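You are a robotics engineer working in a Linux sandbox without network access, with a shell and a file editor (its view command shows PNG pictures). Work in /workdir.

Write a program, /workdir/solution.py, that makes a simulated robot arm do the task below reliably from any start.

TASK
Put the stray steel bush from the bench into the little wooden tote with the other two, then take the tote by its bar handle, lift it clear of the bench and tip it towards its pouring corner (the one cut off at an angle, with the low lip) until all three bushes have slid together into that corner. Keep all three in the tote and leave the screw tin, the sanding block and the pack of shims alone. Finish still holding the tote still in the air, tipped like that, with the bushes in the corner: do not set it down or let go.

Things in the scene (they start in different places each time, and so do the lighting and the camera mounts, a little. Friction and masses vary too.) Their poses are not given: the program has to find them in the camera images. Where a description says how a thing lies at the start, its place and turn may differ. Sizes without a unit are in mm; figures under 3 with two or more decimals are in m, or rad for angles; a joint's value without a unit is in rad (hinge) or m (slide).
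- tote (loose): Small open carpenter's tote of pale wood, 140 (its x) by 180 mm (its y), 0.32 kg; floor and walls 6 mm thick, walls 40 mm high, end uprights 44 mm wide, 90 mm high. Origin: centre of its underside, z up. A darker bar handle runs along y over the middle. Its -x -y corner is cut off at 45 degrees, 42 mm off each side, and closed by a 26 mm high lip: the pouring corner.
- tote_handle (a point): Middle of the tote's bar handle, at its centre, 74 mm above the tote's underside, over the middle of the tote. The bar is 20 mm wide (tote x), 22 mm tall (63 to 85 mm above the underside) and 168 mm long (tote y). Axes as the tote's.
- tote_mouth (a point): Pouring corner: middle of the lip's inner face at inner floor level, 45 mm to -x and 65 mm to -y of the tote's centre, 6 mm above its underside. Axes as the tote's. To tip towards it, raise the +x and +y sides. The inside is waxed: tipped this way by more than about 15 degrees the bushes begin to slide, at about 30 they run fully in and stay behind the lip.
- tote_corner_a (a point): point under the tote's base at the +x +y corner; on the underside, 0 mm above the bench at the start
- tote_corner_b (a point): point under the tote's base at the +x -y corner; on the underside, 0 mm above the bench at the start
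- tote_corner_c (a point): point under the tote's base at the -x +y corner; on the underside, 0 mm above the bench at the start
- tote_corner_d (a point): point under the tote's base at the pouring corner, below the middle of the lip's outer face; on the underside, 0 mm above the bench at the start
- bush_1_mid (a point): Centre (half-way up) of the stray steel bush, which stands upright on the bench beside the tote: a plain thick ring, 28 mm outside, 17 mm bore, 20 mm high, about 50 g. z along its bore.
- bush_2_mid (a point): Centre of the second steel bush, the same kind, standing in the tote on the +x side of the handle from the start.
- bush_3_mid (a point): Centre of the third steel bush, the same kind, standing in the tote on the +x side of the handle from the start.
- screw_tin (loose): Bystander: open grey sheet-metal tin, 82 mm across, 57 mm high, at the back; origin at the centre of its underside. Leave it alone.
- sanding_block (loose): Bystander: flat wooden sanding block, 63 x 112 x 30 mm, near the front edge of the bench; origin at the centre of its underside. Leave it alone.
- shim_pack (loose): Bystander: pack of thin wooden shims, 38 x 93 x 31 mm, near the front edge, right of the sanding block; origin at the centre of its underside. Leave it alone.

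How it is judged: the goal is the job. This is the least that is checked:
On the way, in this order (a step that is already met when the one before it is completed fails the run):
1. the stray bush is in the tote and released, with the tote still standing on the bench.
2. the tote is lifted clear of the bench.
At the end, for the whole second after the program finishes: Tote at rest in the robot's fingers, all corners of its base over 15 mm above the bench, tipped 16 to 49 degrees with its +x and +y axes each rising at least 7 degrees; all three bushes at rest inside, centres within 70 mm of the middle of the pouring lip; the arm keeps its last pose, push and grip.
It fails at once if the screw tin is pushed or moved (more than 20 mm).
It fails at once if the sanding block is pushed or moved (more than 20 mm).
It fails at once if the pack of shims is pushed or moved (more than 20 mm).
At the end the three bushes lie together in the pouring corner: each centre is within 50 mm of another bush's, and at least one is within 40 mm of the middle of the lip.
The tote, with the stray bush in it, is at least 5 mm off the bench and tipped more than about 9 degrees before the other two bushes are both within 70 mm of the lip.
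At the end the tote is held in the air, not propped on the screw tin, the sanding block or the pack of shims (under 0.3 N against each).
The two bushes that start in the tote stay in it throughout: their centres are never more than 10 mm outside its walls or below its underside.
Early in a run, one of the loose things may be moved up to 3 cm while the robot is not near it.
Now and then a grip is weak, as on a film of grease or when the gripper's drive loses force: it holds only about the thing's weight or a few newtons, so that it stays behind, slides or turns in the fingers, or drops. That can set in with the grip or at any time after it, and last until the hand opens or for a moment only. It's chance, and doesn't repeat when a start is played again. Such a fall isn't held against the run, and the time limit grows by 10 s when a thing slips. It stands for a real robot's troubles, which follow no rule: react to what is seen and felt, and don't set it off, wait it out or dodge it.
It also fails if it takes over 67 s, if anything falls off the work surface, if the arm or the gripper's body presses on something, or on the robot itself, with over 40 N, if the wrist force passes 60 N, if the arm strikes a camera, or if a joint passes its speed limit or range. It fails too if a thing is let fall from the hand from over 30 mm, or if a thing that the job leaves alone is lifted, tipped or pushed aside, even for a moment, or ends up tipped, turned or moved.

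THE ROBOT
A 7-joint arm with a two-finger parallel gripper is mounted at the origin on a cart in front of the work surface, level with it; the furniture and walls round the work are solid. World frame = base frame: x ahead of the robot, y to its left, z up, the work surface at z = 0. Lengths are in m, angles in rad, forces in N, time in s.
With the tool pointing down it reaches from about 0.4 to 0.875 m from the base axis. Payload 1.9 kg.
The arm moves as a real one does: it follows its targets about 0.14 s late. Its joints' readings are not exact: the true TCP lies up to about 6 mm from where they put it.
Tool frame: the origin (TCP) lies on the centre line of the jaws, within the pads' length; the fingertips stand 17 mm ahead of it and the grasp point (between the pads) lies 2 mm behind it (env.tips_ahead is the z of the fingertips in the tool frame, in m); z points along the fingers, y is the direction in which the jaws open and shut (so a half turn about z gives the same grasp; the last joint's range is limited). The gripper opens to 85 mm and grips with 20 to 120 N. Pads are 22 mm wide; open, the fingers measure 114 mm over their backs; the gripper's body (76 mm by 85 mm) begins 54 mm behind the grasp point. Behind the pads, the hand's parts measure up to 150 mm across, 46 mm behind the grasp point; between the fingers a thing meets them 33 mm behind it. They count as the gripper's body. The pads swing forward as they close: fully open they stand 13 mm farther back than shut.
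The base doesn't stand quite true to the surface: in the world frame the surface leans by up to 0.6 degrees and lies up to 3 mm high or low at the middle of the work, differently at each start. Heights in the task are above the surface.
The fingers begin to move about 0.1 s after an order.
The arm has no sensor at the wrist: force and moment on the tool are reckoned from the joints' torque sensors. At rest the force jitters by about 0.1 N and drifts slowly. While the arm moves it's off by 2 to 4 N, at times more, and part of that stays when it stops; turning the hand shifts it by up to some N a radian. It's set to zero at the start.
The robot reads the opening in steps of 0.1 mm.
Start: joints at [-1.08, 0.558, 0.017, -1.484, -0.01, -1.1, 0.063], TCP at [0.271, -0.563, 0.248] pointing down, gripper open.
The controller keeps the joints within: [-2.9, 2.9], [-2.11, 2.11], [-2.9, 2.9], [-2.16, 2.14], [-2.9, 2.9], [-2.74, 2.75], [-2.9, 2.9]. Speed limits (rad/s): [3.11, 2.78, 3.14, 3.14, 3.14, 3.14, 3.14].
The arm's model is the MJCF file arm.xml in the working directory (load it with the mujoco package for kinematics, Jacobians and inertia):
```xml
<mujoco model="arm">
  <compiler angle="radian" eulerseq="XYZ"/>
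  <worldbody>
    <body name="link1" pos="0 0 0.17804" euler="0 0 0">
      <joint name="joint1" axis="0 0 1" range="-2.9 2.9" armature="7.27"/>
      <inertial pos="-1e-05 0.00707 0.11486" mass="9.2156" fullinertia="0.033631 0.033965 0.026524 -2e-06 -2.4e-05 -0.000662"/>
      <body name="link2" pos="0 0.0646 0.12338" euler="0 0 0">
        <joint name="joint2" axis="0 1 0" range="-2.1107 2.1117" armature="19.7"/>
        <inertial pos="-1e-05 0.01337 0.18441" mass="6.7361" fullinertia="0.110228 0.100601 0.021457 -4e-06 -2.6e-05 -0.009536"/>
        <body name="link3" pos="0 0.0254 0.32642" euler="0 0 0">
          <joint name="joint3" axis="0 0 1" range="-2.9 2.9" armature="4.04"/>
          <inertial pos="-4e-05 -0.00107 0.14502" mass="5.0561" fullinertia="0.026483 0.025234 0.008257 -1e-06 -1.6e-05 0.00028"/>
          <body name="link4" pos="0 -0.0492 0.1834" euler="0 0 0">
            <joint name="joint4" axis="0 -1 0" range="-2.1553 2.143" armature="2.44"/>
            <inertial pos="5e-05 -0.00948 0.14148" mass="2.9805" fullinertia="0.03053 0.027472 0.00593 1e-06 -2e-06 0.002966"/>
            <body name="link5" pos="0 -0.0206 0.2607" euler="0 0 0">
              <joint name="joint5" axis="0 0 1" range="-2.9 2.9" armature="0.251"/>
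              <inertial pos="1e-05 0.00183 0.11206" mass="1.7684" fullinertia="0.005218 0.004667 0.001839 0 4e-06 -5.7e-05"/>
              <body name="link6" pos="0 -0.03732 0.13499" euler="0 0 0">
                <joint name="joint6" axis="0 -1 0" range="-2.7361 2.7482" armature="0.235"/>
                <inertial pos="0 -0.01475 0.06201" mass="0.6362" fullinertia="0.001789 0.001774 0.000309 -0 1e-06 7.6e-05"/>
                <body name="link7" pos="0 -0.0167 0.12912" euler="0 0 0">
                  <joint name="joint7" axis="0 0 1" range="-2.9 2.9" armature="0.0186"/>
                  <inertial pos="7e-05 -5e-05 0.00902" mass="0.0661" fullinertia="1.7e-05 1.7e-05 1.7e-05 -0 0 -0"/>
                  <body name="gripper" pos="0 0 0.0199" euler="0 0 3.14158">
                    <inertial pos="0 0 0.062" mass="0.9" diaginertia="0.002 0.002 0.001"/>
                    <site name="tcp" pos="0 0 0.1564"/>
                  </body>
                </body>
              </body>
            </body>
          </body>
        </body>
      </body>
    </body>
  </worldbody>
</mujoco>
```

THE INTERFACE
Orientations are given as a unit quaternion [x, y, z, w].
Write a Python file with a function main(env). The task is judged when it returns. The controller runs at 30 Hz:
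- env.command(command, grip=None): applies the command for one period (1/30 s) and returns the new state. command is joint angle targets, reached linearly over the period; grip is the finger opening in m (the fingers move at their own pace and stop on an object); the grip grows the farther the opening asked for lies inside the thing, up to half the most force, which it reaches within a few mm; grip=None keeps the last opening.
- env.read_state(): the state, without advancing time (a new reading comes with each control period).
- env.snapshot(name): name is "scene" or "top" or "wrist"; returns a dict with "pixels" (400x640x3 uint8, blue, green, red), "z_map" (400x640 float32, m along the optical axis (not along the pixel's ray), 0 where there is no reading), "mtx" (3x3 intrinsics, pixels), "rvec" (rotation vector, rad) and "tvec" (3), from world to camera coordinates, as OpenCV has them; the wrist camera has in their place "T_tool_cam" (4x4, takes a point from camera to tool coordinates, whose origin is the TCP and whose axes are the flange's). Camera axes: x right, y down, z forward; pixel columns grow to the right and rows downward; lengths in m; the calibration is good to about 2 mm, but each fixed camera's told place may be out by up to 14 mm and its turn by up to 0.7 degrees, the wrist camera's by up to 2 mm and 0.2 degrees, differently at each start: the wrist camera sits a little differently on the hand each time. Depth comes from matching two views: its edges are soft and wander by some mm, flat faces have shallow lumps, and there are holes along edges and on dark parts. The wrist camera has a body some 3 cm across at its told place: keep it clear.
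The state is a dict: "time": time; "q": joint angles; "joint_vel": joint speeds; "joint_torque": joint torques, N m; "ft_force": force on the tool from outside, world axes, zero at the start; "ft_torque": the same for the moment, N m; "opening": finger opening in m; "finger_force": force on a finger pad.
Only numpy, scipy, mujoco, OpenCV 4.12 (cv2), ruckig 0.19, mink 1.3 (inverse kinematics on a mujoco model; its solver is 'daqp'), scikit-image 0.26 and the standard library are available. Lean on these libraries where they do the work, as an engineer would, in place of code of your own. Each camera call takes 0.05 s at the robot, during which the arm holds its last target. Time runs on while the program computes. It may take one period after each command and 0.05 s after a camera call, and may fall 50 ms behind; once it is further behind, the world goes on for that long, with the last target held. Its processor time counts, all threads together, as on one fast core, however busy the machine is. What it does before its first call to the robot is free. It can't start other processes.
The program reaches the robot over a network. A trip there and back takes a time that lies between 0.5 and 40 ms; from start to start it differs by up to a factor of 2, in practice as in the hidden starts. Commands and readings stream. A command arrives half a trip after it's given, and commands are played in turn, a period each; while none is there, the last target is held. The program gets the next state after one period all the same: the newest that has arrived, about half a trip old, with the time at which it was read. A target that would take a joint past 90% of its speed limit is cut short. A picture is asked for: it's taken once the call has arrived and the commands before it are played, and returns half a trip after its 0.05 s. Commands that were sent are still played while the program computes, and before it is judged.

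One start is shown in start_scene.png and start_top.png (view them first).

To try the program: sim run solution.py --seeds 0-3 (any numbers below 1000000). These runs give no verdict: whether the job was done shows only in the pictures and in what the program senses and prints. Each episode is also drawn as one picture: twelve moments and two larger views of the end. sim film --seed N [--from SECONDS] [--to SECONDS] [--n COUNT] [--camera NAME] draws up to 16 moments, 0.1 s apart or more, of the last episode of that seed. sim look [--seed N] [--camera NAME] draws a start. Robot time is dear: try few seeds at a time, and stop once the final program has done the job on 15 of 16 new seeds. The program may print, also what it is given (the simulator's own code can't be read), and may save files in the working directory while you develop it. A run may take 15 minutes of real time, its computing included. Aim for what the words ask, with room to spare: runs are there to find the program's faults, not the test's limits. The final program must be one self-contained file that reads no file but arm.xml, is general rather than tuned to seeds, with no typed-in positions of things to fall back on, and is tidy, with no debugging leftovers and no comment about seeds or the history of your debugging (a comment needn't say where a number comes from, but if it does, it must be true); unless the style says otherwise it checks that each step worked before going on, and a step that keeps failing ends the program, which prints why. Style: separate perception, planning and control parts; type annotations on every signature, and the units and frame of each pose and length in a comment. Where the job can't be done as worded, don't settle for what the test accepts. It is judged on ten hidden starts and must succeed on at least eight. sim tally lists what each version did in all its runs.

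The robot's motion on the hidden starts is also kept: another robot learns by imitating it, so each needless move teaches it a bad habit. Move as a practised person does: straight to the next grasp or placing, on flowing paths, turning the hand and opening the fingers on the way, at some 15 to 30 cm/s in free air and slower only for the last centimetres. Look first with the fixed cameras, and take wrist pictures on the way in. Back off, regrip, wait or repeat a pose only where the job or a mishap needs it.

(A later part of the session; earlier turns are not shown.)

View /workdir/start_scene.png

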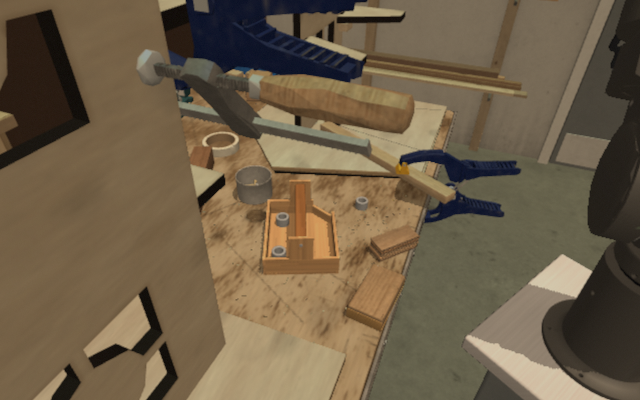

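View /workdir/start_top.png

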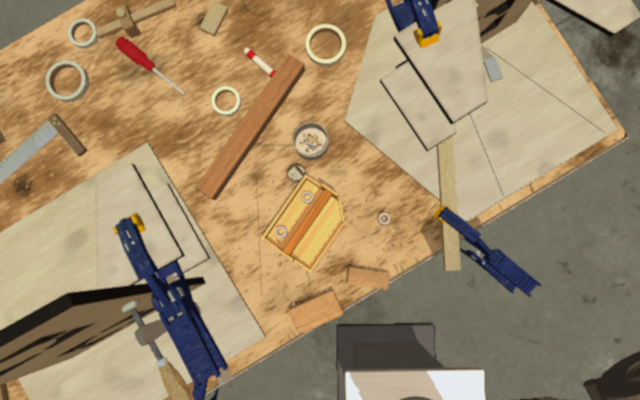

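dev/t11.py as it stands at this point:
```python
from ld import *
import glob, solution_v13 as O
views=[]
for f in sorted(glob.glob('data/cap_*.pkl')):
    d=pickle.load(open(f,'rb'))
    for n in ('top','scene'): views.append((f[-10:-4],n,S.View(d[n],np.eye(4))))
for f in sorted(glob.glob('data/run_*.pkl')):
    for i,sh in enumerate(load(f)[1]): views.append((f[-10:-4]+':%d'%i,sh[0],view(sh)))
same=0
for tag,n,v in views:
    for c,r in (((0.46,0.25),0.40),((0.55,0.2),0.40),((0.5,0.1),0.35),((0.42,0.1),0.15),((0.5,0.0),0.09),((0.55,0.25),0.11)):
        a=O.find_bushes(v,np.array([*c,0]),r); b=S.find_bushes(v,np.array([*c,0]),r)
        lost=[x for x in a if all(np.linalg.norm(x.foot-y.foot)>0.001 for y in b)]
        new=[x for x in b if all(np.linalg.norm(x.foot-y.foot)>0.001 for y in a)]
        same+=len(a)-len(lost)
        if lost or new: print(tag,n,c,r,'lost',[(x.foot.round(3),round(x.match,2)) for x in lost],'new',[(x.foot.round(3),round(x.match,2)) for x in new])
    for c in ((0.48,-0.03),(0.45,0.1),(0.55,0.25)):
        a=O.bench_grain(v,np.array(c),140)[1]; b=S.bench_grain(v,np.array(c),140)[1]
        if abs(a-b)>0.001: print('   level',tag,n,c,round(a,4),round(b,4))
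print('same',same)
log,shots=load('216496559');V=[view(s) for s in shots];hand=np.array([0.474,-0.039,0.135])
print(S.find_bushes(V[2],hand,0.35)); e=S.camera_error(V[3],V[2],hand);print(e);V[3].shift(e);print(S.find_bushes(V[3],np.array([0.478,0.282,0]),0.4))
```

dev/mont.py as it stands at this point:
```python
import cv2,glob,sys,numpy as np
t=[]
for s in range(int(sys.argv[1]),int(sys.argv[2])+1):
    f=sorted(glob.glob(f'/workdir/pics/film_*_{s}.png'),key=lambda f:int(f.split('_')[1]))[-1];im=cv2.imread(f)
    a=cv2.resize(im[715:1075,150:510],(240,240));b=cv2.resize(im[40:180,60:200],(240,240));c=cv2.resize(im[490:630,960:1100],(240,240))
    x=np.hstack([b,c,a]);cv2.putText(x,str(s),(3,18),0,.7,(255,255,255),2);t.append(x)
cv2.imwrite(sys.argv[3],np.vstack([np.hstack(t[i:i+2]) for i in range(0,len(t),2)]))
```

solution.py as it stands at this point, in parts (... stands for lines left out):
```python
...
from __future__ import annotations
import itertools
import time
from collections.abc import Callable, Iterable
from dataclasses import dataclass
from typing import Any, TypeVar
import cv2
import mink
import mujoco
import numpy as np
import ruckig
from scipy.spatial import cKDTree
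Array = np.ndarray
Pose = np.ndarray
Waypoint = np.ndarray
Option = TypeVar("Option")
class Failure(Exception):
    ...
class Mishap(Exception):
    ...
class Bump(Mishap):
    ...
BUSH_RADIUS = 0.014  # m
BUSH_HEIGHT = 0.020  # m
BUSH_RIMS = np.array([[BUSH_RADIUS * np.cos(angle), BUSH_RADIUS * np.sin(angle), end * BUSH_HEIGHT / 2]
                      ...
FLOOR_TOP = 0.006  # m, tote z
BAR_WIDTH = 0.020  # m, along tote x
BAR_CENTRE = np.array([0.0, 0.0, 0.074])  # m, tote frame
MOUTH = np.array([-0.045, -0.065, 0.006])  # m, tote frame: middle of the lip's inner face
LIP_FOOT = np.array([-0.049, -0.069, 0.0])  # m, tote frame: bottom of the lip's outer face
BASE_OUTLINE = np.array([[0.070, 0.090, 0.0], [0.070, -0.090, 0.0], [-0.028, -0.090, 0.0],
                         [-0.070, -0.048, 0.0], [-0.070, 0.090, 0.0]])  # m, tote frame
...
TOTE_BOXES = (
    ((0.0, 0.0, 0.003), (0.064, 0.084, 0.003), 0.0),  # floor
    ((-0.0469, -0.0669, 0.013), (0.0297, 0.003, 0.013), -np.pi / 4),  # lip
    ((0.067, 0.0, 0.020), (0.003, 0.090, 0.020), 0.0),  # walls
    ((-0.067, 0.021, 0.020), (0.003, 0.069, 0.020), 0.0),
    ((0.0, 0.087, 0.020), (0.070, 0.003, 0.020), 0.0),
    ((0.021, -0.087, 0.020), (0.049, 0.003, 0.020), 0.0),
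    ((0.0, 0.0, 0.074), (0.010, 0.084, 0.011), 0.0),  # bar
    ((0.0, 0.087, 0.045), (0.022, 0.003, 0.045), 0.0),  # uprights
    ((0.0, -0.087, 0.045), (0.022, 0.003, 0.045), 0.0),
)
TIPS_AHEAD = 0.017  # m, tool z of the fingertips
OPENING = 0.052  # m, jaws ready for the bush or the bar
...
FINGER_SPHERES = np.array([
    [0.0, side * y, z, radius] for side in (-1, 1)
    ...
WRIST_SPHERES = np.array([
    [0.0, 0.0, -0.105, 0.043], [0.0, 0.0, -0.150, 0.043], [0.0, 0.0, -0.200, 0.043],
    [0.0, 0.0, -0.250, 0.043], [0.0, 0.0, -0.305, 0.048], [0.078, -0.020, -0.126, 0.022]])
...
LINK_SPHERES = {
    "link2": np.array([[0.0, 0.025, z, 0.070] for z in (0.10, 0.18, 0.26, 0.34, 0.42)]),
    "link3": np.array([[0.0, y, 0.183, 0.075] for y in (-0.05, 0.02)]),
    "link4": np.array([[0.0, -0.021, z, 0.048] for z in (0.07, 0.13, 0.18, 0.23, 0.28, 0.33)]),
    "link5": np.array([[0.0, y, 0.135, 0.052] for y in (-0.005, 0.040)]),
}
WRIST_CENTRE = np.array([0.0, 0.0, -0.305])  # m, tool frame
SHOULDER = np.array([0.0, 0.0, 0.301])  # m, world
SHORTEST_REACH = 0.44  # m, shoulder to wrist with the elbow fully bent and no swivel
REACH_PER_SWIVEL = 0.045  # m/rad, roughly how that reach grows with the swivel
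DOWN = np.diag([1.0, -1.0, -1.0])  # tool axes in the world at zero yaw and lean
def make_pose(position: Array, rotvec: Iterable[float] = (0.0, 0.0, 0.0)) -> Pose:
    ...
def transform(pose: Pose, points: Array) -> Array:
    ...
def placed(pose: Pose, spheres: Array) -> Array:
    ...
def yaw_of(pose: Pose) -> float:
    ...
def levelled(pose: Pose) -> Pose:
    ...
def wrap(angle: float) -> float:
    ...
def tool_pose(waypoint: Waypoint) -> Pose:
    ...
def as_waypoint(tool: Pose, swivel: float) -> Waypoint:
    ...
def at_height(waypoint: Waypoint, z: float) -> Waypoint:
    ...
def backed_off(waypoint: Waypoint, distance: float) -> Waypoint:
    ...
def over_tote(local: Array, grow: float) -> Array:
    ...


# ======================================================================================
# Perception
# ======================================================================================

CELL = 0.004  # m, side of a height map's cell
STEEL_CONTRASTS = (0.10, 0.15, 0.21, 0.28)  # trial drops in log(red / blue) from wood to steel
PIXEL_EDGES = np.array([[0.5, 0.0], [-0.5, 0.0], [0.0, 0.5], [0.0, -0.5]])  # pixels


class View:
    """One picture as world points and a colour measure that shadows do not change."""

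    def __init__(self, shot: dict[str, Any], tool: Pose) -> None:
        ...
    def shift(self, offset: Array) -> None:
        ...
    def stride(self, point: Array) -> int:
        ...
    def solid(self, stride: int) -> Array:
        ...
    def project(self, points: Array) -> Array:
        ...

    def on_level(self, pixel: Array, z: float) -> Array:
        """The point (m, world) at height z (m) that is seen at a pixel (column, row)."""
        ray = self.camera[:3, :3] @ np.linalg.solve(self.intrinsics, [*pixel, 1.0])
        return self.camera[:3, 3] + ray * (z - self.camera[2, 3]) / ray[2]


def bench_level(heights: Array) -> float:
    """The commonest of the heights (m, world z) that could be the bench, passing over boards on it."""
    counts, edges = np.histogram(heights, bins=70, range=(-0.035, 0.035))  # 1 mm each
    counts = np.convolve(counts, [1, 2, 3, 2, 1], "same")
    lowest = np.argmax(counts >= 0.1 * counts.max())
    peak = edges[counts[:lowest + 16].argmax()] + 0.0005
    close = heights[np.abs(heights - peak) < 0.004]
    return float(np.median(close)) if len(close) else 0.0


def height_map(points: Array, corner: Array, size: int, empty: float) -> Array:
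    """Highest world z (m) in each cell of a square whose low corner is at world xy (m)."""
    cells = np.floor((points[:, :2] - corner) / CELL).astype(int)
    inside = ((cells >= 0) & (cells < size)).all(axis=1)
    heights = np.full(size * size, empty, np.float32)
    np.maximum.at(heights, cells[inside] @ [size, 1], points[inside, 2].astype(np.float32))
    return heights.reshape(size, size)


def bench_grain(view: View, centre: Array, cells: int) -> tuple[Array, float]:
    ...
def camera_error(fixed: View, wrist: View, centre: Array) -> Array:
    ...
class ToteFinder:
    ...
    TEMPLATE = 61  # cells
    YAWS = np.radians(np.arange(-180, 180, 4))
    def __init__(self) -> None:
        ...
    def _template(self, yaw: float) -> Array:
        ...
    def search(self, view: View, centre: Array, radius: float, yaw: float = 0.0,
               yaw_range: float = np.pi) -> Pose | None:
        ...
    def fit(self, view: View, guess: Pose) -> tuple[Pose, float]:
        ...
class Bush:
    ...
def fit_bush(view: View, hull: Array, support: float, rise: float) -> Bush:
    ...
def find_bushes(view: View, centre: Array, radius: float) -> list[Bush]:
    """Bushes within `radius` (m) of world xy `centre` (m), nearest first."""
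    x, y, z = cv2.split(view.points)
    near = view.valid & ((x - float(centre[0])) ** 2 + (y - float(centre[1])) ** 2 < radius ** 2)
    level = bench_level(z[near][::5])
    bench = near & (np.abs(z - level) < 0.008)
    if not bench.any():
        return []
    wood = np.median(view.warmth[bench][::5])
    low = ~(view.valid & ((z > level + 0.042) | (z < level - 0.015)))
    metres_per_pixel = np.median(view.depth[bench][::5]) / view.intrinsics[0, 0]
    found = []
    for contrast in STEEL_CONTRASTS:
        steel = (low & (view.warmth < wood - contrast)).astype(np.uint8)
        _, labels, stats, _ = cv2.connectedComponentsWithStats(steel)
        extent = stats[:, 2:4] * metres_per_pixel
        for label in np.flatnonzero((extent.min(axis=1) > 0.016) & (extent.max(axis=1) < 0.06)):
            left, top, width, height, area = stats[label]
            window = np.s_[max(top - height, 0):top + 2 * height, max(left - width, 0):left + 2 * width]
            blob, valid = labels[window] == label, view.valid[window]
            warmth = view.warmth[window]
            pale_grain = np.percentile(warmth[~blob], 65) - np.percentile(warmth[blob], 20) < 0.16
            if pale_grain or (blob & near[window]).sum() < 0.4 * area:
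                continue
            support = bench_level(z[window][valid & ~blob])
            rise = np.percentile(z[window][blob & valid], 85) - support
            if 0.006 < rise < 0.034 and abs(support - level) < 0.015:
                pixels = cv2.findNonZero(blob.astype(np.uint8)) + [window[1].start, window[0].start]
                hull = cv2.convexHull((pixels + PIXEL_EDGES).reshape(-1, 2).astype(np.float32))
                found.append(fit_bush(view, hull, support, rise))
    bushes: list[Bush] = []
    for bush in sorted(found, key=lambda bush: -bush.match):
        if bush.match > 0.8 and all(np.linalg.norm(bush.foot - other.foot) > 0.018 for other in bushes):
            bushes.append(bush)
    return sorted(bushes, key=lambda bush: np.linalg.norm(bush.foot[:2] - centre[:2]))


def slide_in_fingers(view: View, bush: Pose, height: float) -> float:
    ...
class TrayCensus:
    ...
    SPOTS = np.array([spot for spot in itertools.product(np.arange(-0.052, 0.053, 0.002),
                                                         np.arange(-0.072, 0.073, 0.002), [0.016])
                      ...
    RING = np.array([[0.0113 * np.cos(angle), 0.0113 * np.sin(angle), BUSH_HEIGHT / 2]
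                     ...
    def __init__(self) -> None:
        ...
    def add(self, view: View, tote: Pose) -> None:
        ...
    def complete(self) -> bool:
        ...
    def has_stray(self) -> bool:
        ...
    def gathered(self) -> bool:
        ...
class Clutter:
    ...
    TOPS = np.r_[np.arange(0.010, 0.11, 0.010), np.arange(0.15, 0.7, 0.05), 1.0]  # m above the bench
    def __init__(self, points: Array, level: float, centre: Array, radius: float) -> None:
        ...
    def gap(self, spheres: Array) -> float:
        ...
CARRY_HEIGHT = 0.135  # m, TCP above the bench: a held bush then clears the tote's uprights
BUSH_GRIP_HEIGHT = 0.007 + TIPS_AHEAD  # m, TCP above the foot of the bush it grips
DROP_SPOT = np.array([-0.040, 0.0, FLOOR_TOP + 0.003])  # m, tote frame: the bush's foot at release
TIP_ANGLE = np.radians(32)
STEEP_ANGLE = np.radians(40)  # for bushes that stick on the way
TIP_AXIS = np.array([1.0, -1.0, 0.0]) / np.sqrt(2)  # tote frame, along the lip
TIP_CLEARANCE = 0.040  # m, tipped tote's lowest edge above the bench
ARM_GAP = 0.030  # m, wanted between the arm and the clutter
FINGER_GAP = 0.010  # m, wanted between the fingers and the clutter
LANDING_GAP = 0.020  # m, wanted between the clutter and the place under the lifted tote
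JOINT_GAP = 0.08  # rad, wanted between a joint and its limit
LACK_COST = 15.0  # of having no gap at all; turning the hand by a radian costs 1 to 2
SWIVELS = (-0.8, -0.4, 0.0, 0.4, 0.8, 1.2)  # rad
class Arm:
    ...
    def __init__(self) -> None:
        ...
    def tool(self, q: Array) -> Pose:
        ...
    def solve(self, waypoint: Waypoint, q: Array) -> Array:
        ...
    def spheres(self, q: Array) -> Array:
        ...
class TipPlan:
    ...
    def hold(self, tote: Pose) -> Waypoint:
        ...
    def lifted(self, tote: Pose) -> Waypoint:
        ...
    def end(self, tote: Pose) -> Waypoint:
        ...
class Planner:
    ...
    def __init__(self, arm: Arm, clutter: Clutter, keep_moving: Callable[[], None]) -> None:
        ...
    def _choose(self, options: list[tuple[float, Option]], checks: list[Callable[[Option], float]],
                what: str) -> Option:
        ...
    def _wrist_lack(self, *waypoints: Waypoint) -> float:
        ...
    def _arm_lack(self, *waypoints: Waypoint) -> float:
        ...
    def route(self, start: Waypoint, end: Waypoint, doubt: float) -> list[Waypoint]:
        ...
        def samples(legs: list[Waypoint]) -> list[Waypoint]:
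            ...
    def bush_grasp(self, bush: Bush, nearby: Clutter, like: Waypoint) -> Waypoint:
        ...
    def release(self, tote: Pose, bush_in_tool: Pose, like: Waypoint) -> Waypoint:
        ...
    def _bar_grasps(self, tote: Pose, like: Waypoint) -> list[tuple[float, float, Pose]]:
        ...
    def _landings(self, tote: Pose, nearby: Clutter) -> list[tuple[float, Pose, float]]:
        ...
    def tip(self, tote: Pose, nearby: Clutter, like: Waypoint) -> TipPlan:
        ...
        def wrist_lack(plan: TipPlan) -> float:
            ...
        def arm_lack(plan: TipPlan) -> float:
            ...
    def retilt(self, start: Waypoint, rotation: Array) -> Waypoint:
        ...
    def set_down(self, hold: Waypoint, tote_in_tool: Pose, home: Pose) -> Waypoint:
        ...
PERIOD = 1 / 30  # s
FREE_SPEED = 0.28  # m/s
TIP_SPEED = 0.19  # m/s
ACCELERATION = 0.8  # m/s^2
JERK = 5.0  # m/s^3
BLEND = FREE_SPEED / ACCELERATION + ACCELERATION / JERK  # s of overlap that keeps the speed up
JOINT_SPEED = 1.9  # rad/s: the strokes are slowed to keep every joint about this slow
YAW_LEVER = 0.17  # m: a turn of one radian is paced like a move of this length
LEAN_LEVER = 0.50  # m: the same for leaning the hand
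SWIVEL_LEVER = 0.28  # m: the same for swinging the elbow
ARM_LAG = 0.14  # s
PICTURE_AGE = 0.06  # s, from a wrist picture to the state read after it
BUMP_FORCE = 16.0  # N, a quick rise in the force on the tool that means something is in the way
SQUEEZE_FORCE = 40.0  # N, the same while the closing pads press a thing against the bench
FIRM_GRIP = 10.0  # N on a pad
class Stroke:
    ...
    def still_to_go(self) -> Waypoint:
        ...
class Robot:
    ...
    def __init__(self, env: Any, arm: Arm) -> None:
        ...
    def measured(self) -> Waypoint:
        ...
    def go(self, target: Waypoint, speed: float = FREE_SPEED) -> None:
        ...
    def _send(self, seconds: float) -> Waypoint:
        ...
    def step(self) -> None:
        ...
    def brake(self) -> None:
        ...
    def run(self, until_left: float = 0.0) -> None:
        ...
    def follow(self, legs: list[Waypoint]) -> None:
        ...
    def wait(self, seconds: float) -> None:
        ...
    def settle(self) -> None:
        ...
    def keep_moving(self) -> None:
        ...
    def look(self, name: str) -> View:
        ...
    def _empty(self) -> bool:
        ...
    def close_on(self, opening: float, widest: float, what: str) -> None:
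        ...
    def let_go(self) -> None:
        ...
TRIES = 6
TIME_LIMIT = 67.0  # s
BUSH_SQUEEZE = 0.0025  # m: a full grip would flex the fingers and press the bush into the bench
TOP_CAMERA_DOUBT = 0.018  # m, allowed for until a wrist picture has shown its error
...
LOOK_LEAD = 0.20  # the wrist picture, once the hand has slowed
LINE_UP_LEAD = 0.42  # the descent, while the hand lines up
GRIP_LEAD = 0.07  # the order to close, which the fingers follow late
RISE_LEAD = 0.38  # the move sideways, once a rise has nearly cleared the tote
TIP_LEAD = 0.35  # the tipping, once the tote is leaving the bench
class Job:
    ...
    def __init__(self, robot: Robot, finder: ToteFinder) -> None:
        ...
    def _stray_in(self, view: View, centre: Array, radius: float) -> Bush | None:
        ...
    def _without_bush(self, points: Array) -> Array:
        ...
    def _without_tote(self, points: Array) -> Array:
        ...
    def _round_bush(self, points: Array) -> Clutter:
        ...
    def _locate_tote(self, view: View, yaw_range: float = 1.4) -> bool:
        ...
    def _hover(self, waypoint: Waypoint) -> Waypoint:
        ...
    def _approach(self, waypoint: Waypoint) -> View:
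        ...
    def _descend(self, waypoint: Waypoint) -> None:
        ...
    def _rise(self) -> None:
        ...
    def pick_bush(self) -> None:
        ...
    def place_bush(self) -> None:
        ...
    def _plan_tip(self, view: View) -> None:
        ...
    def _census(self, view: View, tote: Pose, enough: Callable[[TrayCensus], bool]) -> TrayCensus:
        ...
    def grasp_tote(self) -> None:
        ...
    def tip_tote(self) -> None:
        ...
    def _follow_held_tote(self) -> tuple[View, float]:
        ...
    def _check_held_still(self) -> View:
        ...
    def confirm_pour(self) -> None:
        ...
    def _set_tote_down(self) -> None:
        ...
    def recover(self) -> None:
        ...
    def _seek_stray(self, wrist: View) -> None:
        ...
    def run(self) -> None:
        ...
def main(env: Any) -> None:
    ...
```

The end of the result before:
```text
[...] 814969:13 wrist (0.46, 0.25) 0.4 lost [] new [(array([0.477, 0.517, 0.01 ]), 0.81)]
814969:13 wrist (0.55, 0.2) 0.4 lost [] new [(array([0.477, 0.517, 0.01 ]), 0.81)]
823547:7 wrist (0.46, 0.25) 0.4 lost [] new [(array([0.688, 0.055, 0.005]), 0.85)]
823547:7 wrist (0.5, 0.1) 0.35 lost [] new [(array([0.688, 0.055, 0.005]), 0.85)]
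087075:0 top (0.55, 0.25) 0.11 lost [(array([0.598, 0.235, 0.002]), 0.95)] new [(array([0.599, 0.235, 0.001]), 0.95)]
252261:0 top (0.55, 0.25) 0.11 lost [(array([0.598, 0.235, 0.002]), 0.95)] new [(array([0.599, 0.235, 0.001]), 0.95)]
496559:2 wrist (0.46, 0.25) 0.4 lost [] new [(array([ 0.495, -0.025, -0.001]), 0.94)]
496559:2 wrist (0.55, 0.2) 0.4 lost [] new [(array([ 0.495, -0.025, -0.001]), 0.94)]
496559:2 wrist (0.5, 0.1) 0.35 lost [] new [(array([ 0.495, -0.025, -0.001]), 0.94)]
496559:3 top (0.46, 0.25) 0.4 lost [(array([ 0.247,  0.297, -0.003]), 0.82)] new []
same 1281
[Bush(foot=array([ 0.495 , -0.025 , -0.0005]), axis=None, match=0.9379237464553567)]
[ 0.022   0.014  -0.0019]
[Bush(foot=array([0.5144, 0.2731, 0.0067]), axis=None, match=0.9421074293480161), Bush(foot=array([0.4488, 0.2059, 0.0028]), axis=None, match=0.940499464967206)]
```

```bash
cd /workdir && python - <<'EOF'
s=open('solution.py').read()
def rep(a,b):
    global s
    assert s.count(a)==1,a
    s=s.replace(a,b)
a=s.index('def bench_level('); b=s.index('def height_map(')
s=s[:a]+'''def commonest_level(heights: Array) -> float:
    """The commonest of the heights (m, world z) that are within BENCH_RANGE of zero."""
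    counts, edges = np.histogram(heights, bins=70, range=(-BENCH_RANGE, BENCH_RANGE))
    peak = edges[np.convolve(counts, [1, 2, 3, 2, 1], "same").argmax()] + 0.0005
    close = heights[np.abs(heights - peak) < 0.004]
    return float(np.median(close)) if len(close) else 0.0


def bench_level(heights: Array) -> float:
    """The bench's own among heights (m, world z), even if most of them are of a board lying on it."""
    heights = heights[np.abs(heights) < BENCH_RANGE]
    return commonest_level(heights[heights < np.percentile(heights, 5) + 0.018]) if len(heights) else 0.0


'''+s[b:]
rep('support = bench_level(','support = commonest_level(')
rep('''STEEL_CONTRASTS =''','''BENCH_RANGE = 0.035  # m, how far from world z = 0 a camera may put the bench
STEEL_CONTRASTS =''')
rep("np.percentile(warmth[~blob], 65)","np.median(warmth[~blob])")
open('solution.py','w').write(s)
EOF
cd dev && python t11.py
```

```text
   level 680954 scene (0.48, -0.03) 0.0116 -0.0225
   level 049963 scene (0.48, -0.03) 0.0077 0.0063
678047:1 wrist (0.55, 0.2) 0.4 lost [] new [(array([ 0.481, -0.035,  0.005]), 0.87)]
678047:1 wrist (0.5, 0.1) 0.35 lost [] new [(array([ 0.481, -0.036,  0.005]), 0.88)]
   level 802664:6 wrist (0.48, -0.03) 0.0 0.0017
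   level 802664:9 wrist (0.48, -0.03) 0.0 0.0019
   level 802664:10 wrist (0.48, -0.03) 0.0 0.0019
496559:2 wrist (0.46, 0.25) 0.4 lost [] new [(array([ 0.495, -0.025, -0.001]), 0.94)]
496559:2 wrist (0.55, 0.2) 0.4 lost [] new [(array([ 0.495, -0.025, -0.001]), 0.94)]
496559:2 wrist (0.5, 0.1) 0.35 lost [] new [(array([ 0.495, -0.025, -0.001]), 0.94)]
496559:3 top (0.46, 0.25) 0.4 lost [(array([ 0.247,  0.297, -0.003]), 0.82)] new []
same 1302
[Bush(foot=array([ 0.495 , -0.025 , -0.0005]), axis=None, match=0.9379237464553567)]
[ 0.022   0.014  -0.0019]
[Bush(foot=array([0.5144, 0.2731, 0.0067]), axis=None, match=0.9421074293480161), Bush(foot=array([0.4488, 0.2059, 0.0028]), axis=None, match=0.940499464967206)]
```

```bash
cd /workdir && python - <<'EOF'
s=open('solution.py').read()
a=s.index('def bench_level('); b=s.index('def height_map(')
s=s[:a]+'''def bench_level(heights: Array) -> float:
    """The bench's own among heights (m, world z), even if most of them are of a board lying on it."""
    level = commonest_level(heights)
    below = heights[heights < level - 0.015]
    lower = commonest_level(below)
    is_board = (np.abs(below - lower) < 0.002).sum() > 0.1 * (np.abs(heights - level) < 0.002).sum()
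    return lower if is_board else level


'''+s[b:]
s=s.replace('''BENCH_RANGE = 0.035  # m, how far from world z = 0 a camera may put the bench
''','').replace('that are within BENCH_RANGE of zero','that could be the bench or a thing flat on it').replace('(-BENCH_RANGE, BENCH_RANGE)','(-0.035, 0.035)')
open('solution.py','w').write(s)
EOF
cd dev && python t11.py; cd ..; diff dev/solution_v13.py solution.py; awk '{ if (length>m) m=length } END {print m}' solution.py
```

```text
678047:1 wrist (0.55, 0.2) 0.4 lost [] new [(array([ 0.481, -0.035,  0.005]), 0.87)]
678047:1 wrist (0.5, 0.1) 0.35 lost [] new [(array([ 0.481, -0.036,  0.005]), 0.88)]
   level 802664:6 wrist (0.48, -0.03) 0.0 0.0017
   level 802664:9 wrist (0.48, -0.03) 0.0 0.0019
   level 802664:10 wrist (0.48, -0.03) 0.0 0.0019
496559:2 wrist (0.46, 0.25) 0.4 lost [] new [(array([ 0.495, -0.025, -0.001]), 0.94)]
496559:2 wrist (0.55, 0.2) 0.4 lost [] new [(array([ 0.495, -0.025, -0.001]), 0.94)]
496559:2 wrist (0.5, 0.1) 0.35 lost [] new [(array([ 0.495, -0.025, -0.001]), 0.94)]
496559:3 top (0.46, 0.25) 0.4 lost [(array([ 0.247,  0.297, -0.003]), 0.82)] new []
same 1302
[Bush(foot=array([ 0.495 , -0.025 , -0.0005]), axis=None, match=0.9379237464553567)]
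[ 0.022   0.014  -0.0019]
[Bush(foot=array([0.5144, 0.2731, 0.0067]), axis=None, match=0.9421074293480161), Bush(foot=array([0.4488, 0.2059, 0.0028]), axis=None, match=0.940499464967206)]
150a151,155
> def backed_off(waypoint: Waypoint, distance: float) -> Waypoint:
>     """The waypoint moved back along the tool's z axis by a distance (m)."""
>     return waypoint - np.pad(distance * tool_pose(waypoint)[:3, 2], (0, 4))
> 
> 
216,217c221,222
< def bench_level(heights: Array) -> float:
<     """The commonest of the heights (m, world z) that could be the bench."""
---
> def commonest_level(heights: Array) -> float:
>     """The commonest of the heights (m, world z) that could be the bench or a thing flat on it."""
223a229,237
> def bench_level(heights: Array) -> float:
>     """The bench's own among heights (m, world z), even if most of them are of a board lying on it."""
>     level = commonest_level(heights)
>     below = heights[heights < level - 0.015]
>     lower = commonest_level(below)
>     is_board = (np.abs(below - lower) < 0.002).sum() > 0.1 * (np.abs(heights - level) < 0.002).sum()
>     return lower if is_board else level
> 
> 
382c396,398
<             if (blob & near[window]).sum() < 0.4 * area:
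---
>             warmth = view.warmth[window]
>             pale_grain = np.median(warmth[~blob]) - np.percentile(warmth[blob], 20) < 0.16
>             if pale_grain or (blob & near[window]).sum() < 0.4 * area:
384c400
<             support = bench_level(z[window][valid & ~blob])
---
>             support = commonest_level(z[window][valid & ~blob])
1033c1049
<         view = self._approach(grasp)
---
>         view = self._approach(backed_off(grasp, CARRY_HEIGHT - BUSH_GRIP_HEIGHT))  # no finger hides it from there
114
```

```bash
cd /workdir && python - <<'EOF'
s=open('solution.py').read()
s=s.replace('''        view = self._approach(backed_off(grasp, CARRY_HEIGHT - BUSH_GRIP_HEIGHT))  # no finger hides it from there
''','''        # Looking from along the tool's axis keeps the bush ahead of the fingers in the picture.
        view = self._approach(backed_off(grasp, CARRY_HEIGHT - BUSH_GRIP_HEIGHT))
''')
open('solution.py','w').write(s)
EOF
sim run solution.py --seeds 114,228,247 2>&1 | tail -30; sim film --seed 114 --from 2 --to 7 --n 12 --camera scene
```

```text
seed 114: ran (14.74 s, 0.26 s of it while the program computed)
  peaks (forces smoothed over 0.04 s; joint_speed as a share of its limit): {'wrist_N': 19.15, 'joint_speed': 0.58}
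  printed:
    Done: the tote is tipped 32 degrees and 39 mm clear of the bench; 3 of 3 bushes in sight, 25, 56, 27 mm from the lip.
seed 228: ran (14.79 s, 0.24 s of it while the program computed)
  peaks (forces smoothed over 0.04 s; joint_speed as a share of its limit): {'wrist_N': 17.22, 'joint_speed': 0.53}
  printed:
    Done: the tote is tipped 32 degrees and 39 mm clear of the bench; 3 of 3 bushes in sight, 39, 27, 28 mm from the lip.
seed 247: ran (14.91 s, 0.22 s of it while the program computed)
  peaks (forces smoothed over 0.04 s; joint_speed as a share of its limit): {'wrist_N': 19.67, 'joint_speed': 0.61}
  printed:
    Done: the tote is tipped 32 degrees and 41 mm clear of the bench; 3 of 3 bushes in sight, 52, 26, 20 mm from the lip.
seed 114 drawn, picture: /workdir/pics/film_56_114.png
seed 228 drawn, picture: /workdir/pics/film_56_228.png
seed 247 drawn, picture: /workdir/pics/film_56_247.png
3 run
picture: /workdir/pics/part_4_114.png
```

View /workdir/pics/part_4_114.png

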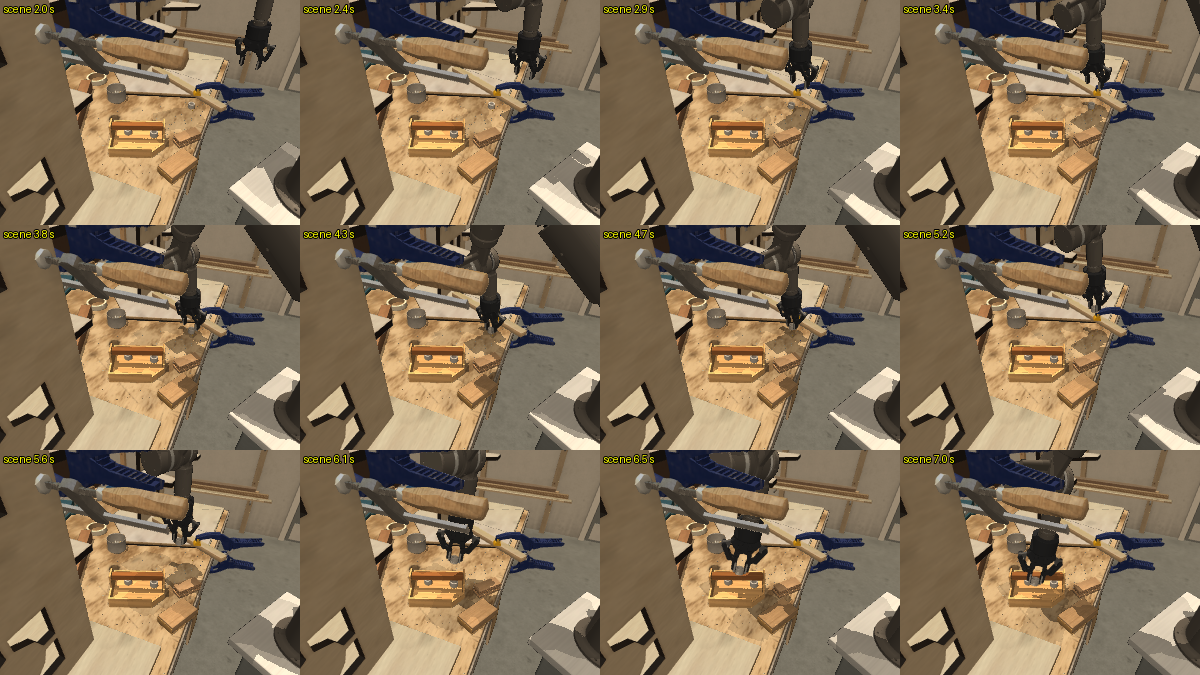

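```bash
cd /workdir && sim run solution.py --seeds 300-307 2>&1 | grep -v drawn
```

```text
seed 300: ran (14.33 s, 0.28 s of it while the program computed)
  peaks (forces smoothed over 0.04 s; joint_speed as a share of its limit): {'wrist_N': 18.78, 'joint_speed': 0.59}
  printed:
    Done: the tote is tipped 32 degrees and 41 mm clear of the bench; 3 of 3 bushes in sight, 48, 23, 25 mm from the lip.
seed 301: ran (14.07 s, 0.29 s of it while the program computed)
  peaks (forces smoothed over 0.04 s; joint_speed as a share of its limit): {'wrist_N': 19.99, 'joint_speed': 0.51}
  printed:
    Done: the tote is tipped 32 degrees and 39 mm clear of the bench; 3 of 3 bushes in sight, 23, 26, 41 mm from the lip.
seed 302: ran (17.68 s, 0.28 s of it while the program computed)
  peaks (forces smoothed over 0.04 s; joint_speed as a share of its limit): {'wrist_N': 17.37, 'joint_speed': 0.5}
  printed:
    At 5.2 s: the thing slipped out of the fingers.
    Done: the tote is tipped 32 degrees and 40 mm clear of the bench; 3 of 3 bushes in sight, 26, 33, 33 mm from the lip.
seed 303: ran (14.13 s, 0.23 s of it while the program computed)
  peaks (forces smoothed over 0.04 s; joint_speed as a share of its limit): {'wrist_N': 20.81, 'joint_speed': 0.5}
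  printed:
    Done: the tote is tipped 32 degrees and 40 mm clear of the bench; 3 of 3 bushes in sight, 26, 48, 28 mm from the lip.
seed 304: ran (14.56 s, 0.24 s of it while the program computed)
  peaks (forces smoothed over 0.04 s; joint_speed as a share of its limit): {'wrist_N': 16.67, 'joint_speed': 0.5}
  printed:
    Done: the tote is tipped 32 degrees and 40 mm clear of the bench; 3 of 3 bushes in sight, 31, 16, 40 mm from the lip.
seed 305: ran (14.47 s, 0.23 s of it while the program computed)
  peaks (forces smoothed over 0.04 s; joint_speed as a share of its limit): {'wrist_N': 17.84, 'joint_speed': 0.5}
  printed:
    Done: the tote is tipped 33 degrees and 39 mm clear of the bench; 3 of 3 bushes in sight, 26, 26, 35 mm from the lip.
seed 306: ran (15.79 s, 0.28 s of it while the program computed)
  peaks (forces smoothed over 0.04 s; joint_speed as a share of its limit): {'wrist_N': 18.0, 'joint_speed': 0.56}
  printed:
    Done: the tote is tipped 32 degrees and 39 mm clear of the bench; 3 of 3 bushes in sight, 33, 38, 29 mm from the lip.
seed 307: ran (14.74 s, 0.25 s of it while the program computed)
  peaks (forces smoothed over 0.04 s; joint_speed as a share of its limit): {'wrist_N': 18.58, 'joint_speed': 0.52}
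  printed:
    Done: the tote is tipped 32 degrees and 39 mm clear of the bench; 2 of 3 bushes in sight, 35, 16 mm from the lip.
8 run
```

```bash
cd /workdir && sim run solution.py --seeds 308-315 2>&1 | grep -v drawn; python dev/mont.py 300 307 pics/m1.png; python dev/mont.py 308 315 pics/m2.png; sim tally | tail -3; sim film --seed 307 --from 13 --to 15 --n 4 --camera top
```

```text
seed 308: ran (14.92 s, 0.23 s of it while the program computed)
  peaks (forces smoothed over 0.04 s; joint_speed as a share of its limit): {'wrist_N': 17.91, 'joint_speed': 0.59}
  printed:
    Done: the tote is tipped 32 degrees and 41 mm clear of the bench; 3 of 3 bushes in sight, 26, 29, 41 mm from the lip.
seed 309: ran (18.31 s, 0.33 s of it while the program computed)
  peaks (forces smoothed over 0.04 s; joint_speed as a share of its limit): {'wrist_N': 19.51, 'joint_speed': 0.51}
  printed:
    At 5.2 s: the thing slipped out of the fingers.
    Done: the tote is tipped 32 degrees and 39 mm clear of the bench; 3 of 3 bushes in sight, 54, 25, 23 mm from the lip.
seed 310: ran (14.34 s, 0.23 s of it while the program computed)
  peaks (forces smoothed over 0.04 s; joint_speed as a share of its limit): {'wrist_N': 16.9, 'joint_speed': 0.51}
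  printed:
    Done: the tote is tipped 32 degrees and 40 mm clear of the bench; 3 of 3 bushes in sight, 26, 52, 27 mm from the lip.
seed 311: ran (17.5 s, 0.28 s of it while the program computed)
  peaks (forces smoothed over 0.04 s; joint_speed as a share of its limit): {'wrist_N': 12.2, 'joint_speed': 0.59}
  printed:
    At 5.4 s: the thing slipped out of the fingers.
    Done: the tote is tipped 32 degrees and 41 mm clear of the bench; 3 of 3 bushes in sight, 43, 17, 30 mm from the lip.
seed 312: ran (16.1 s, 0.23 s of it while the program computed)
  peaks (forces smoothed over 0.04 s; joint_speed as a share of its limit): {'wrist_N': 19.88, 'joint_speed': 0.59}
  printed:
    Done: the tote is tipped 32 degrees and 40 mm clear of the bench; 3 of 3 bushes in sight, 33, 33, 30 mm from the lip.
seed 313: ran (14.87 s, 0.23 s of it while the program computed)
  peaks (forces smoothed over 0.04 s; joint_speed as a share of its limit): {'wrist_N': 16.37, 'joint_speed': 0.61}
  printed:
    Done: the tote is tipped 32 degrees and 40 mm clear of the bench; 3 of 3 bushes in sight, 50, 23, 23 mm from the lip.
seed 314: ran (14.82 s, 0.23 s of it while the program computed)
  peaks (forces smoothed over 0.04 s; joint_speed as a share of its limit): {'wrist_N': 18.62, 'joint_speed': 0.5}
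  printed:
    Done: the tote is tipped 32 degrees and 41 mm clear of the bench; 3 of 3 bushes in sight, 26, 26, 35 mm from the lip.
seed 315: ran (15.51 s, 0.23 s of it while the program computed)
  peaks (forces smoothed over 0.04 s; joint_speed as a share of its limit): {'wrist_N': 11.9, 'joint_speed': 0.59}
  printed:
    Done: the tote is tipped 31 degrees and 34 mm clear of the bench; 3 of 3 bushes in sight, 26, 21, 50 mm from the lip.
8 run
version 13, solution.py: 16 runs, on seeds 100-115; peak wrist force 24 N, highest fall 2 mm, largest shift of a thing to be left alone 0 mm
version 14, dev/run.py: 1 runs, on seeds 114; peak wrist force 1 N, highest fall 0 mm, largest shift of a thing to be left alone 0 mm
version 15, solution.py as it stands: 19 runs, on seeds 114,228,247,300-315; peak wrist force 21 N, highest fall 3 mm, largest shift of a thing to be left alone 0 mm
picture: /workdir/pics/part_5_307.png
```

View /workdir/pics/m1.png

View /workdir/pics/m2.png

```bash
cd /workdir && sim film --seed 307 --from 14.5 --to 15 --n 1 --camera scene; ls pics/film_*_307.png; grep -n -i -E "seed|debug" solution.py; python -m py_compile solution.py && echo ok; rm -rf __pycache__
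```

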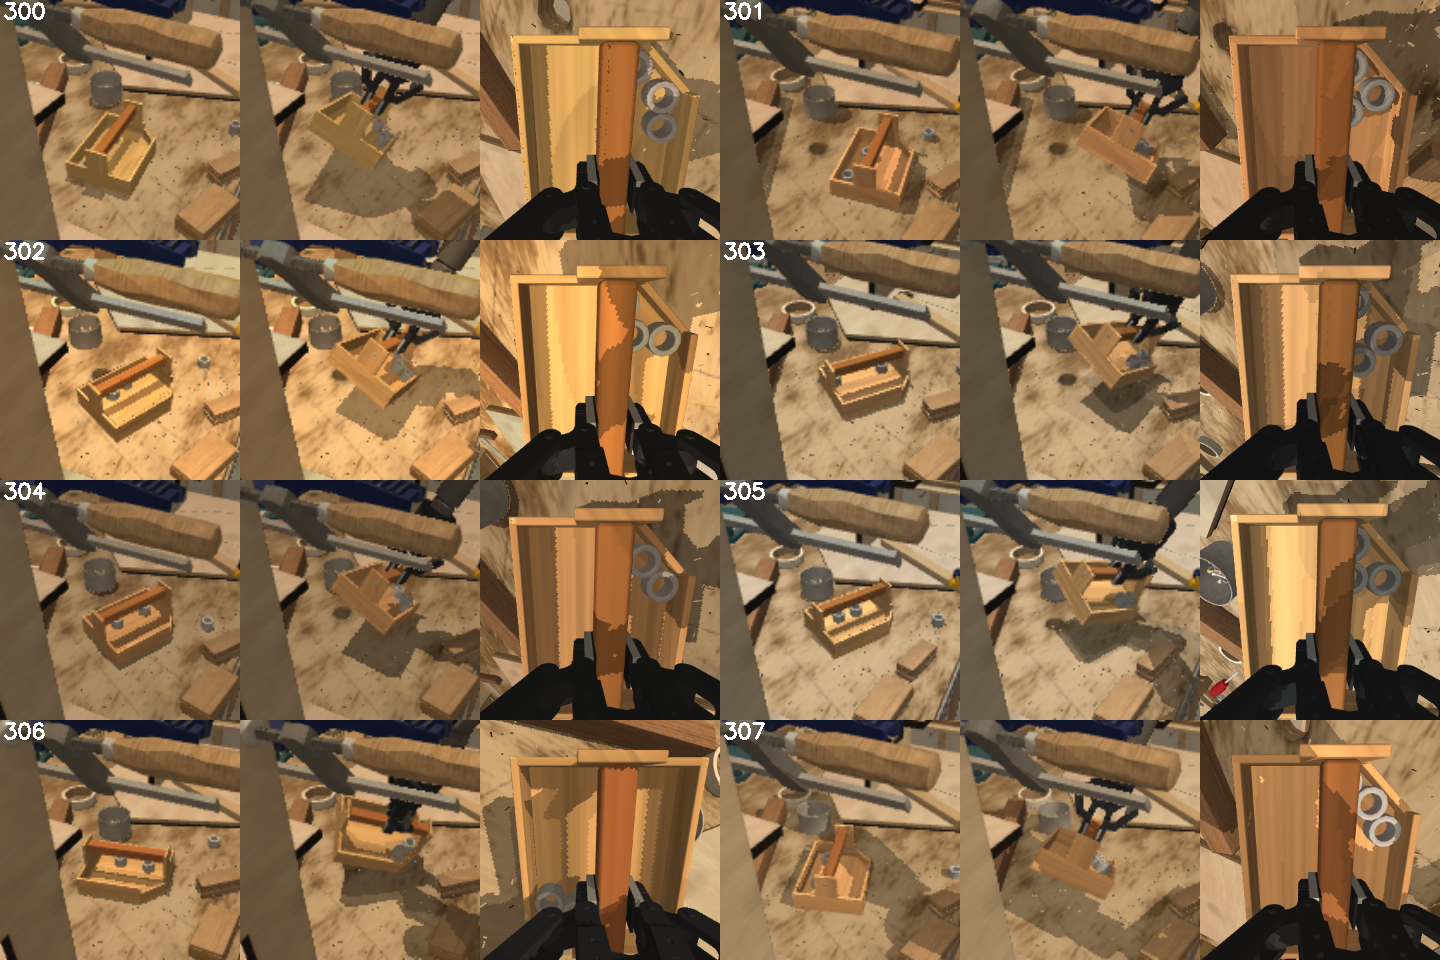

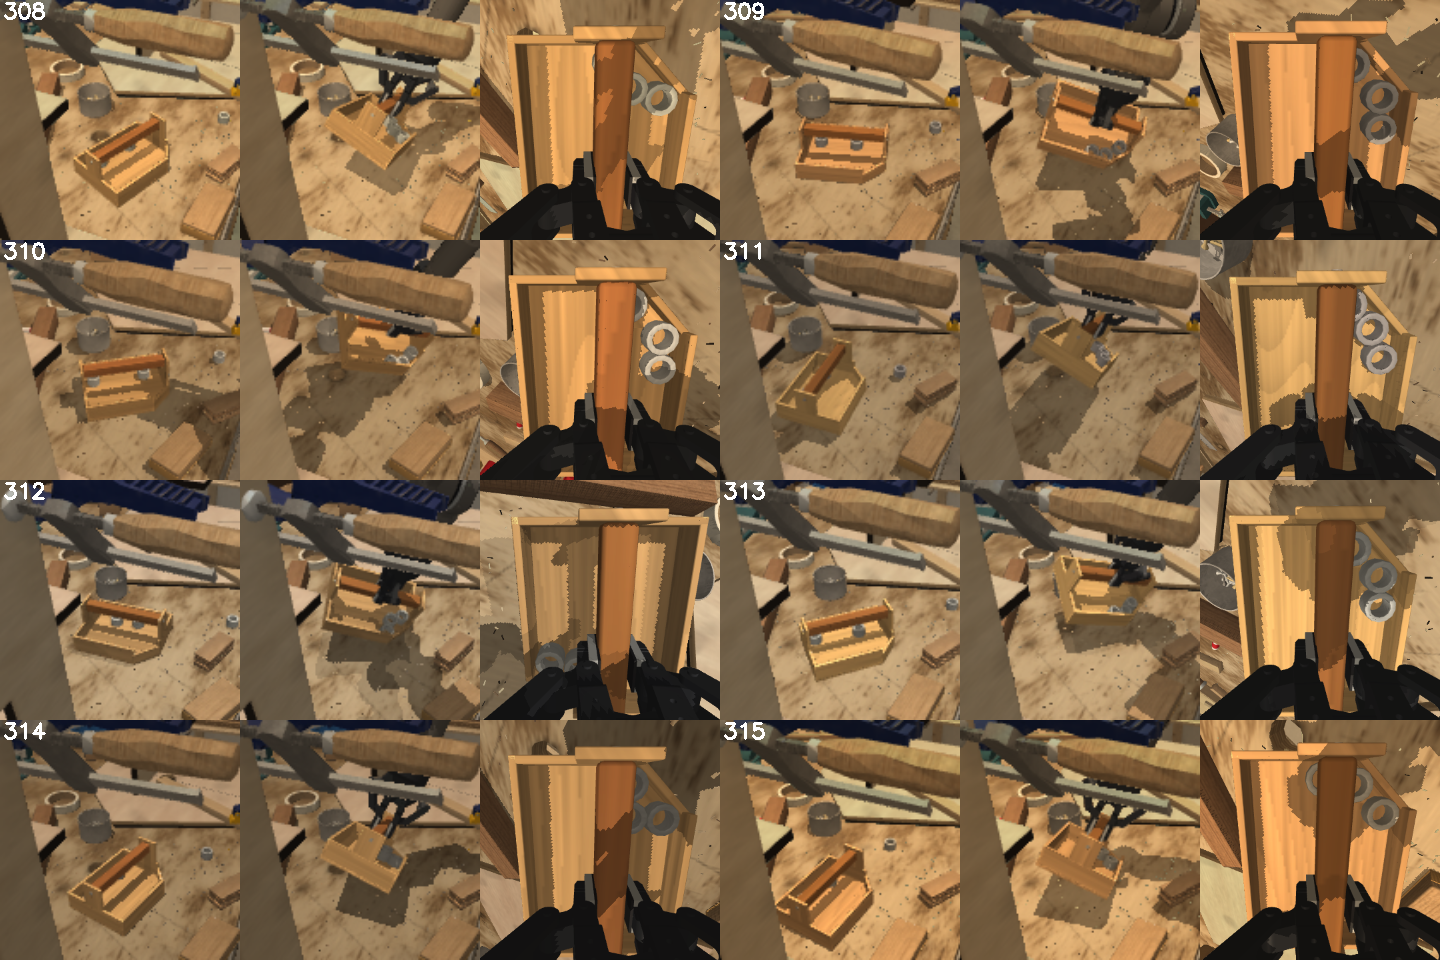

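```text
picture: /workdir/pics/part_6_307.png
pics/film_64_307.png
ok
```

```bash
cd /workdir && python - <<'EOF'
import cv2,numpy as np
a=cv2.imread('pics/part_5_307.png');b=cv2.imread('pics/part_6_307.png');c=cv2.imread('pics/film_64_307.png');print(a.shape,b.shape,c.shape)
EOF
```

View /workdir/pics/film_64_307.png

```text
(900, 1200, 3) (450, 1200, 3) (1125, 1200, 3)
```

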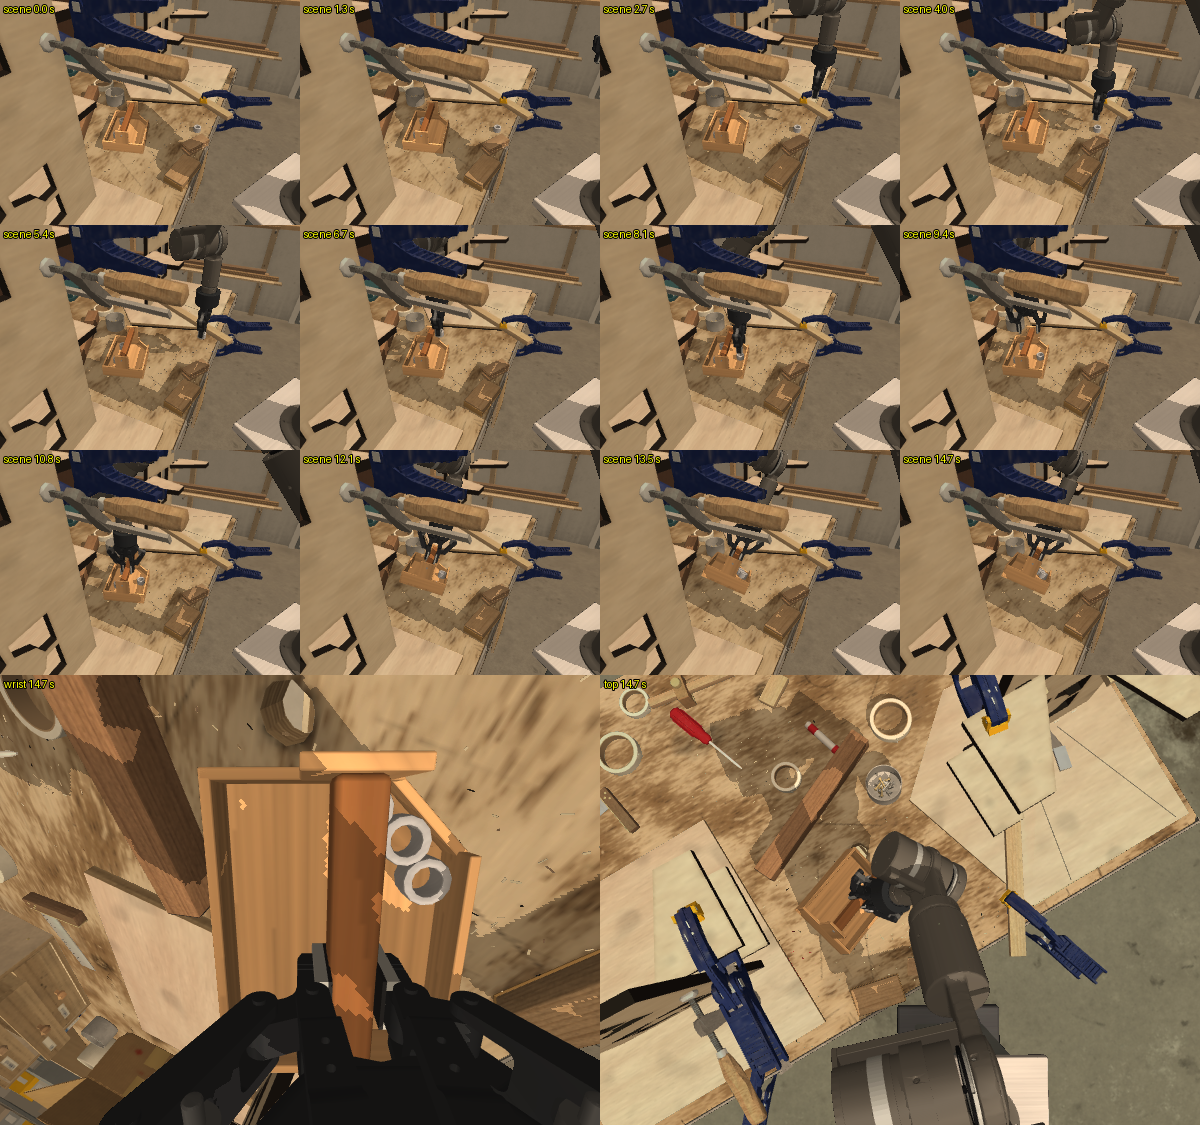

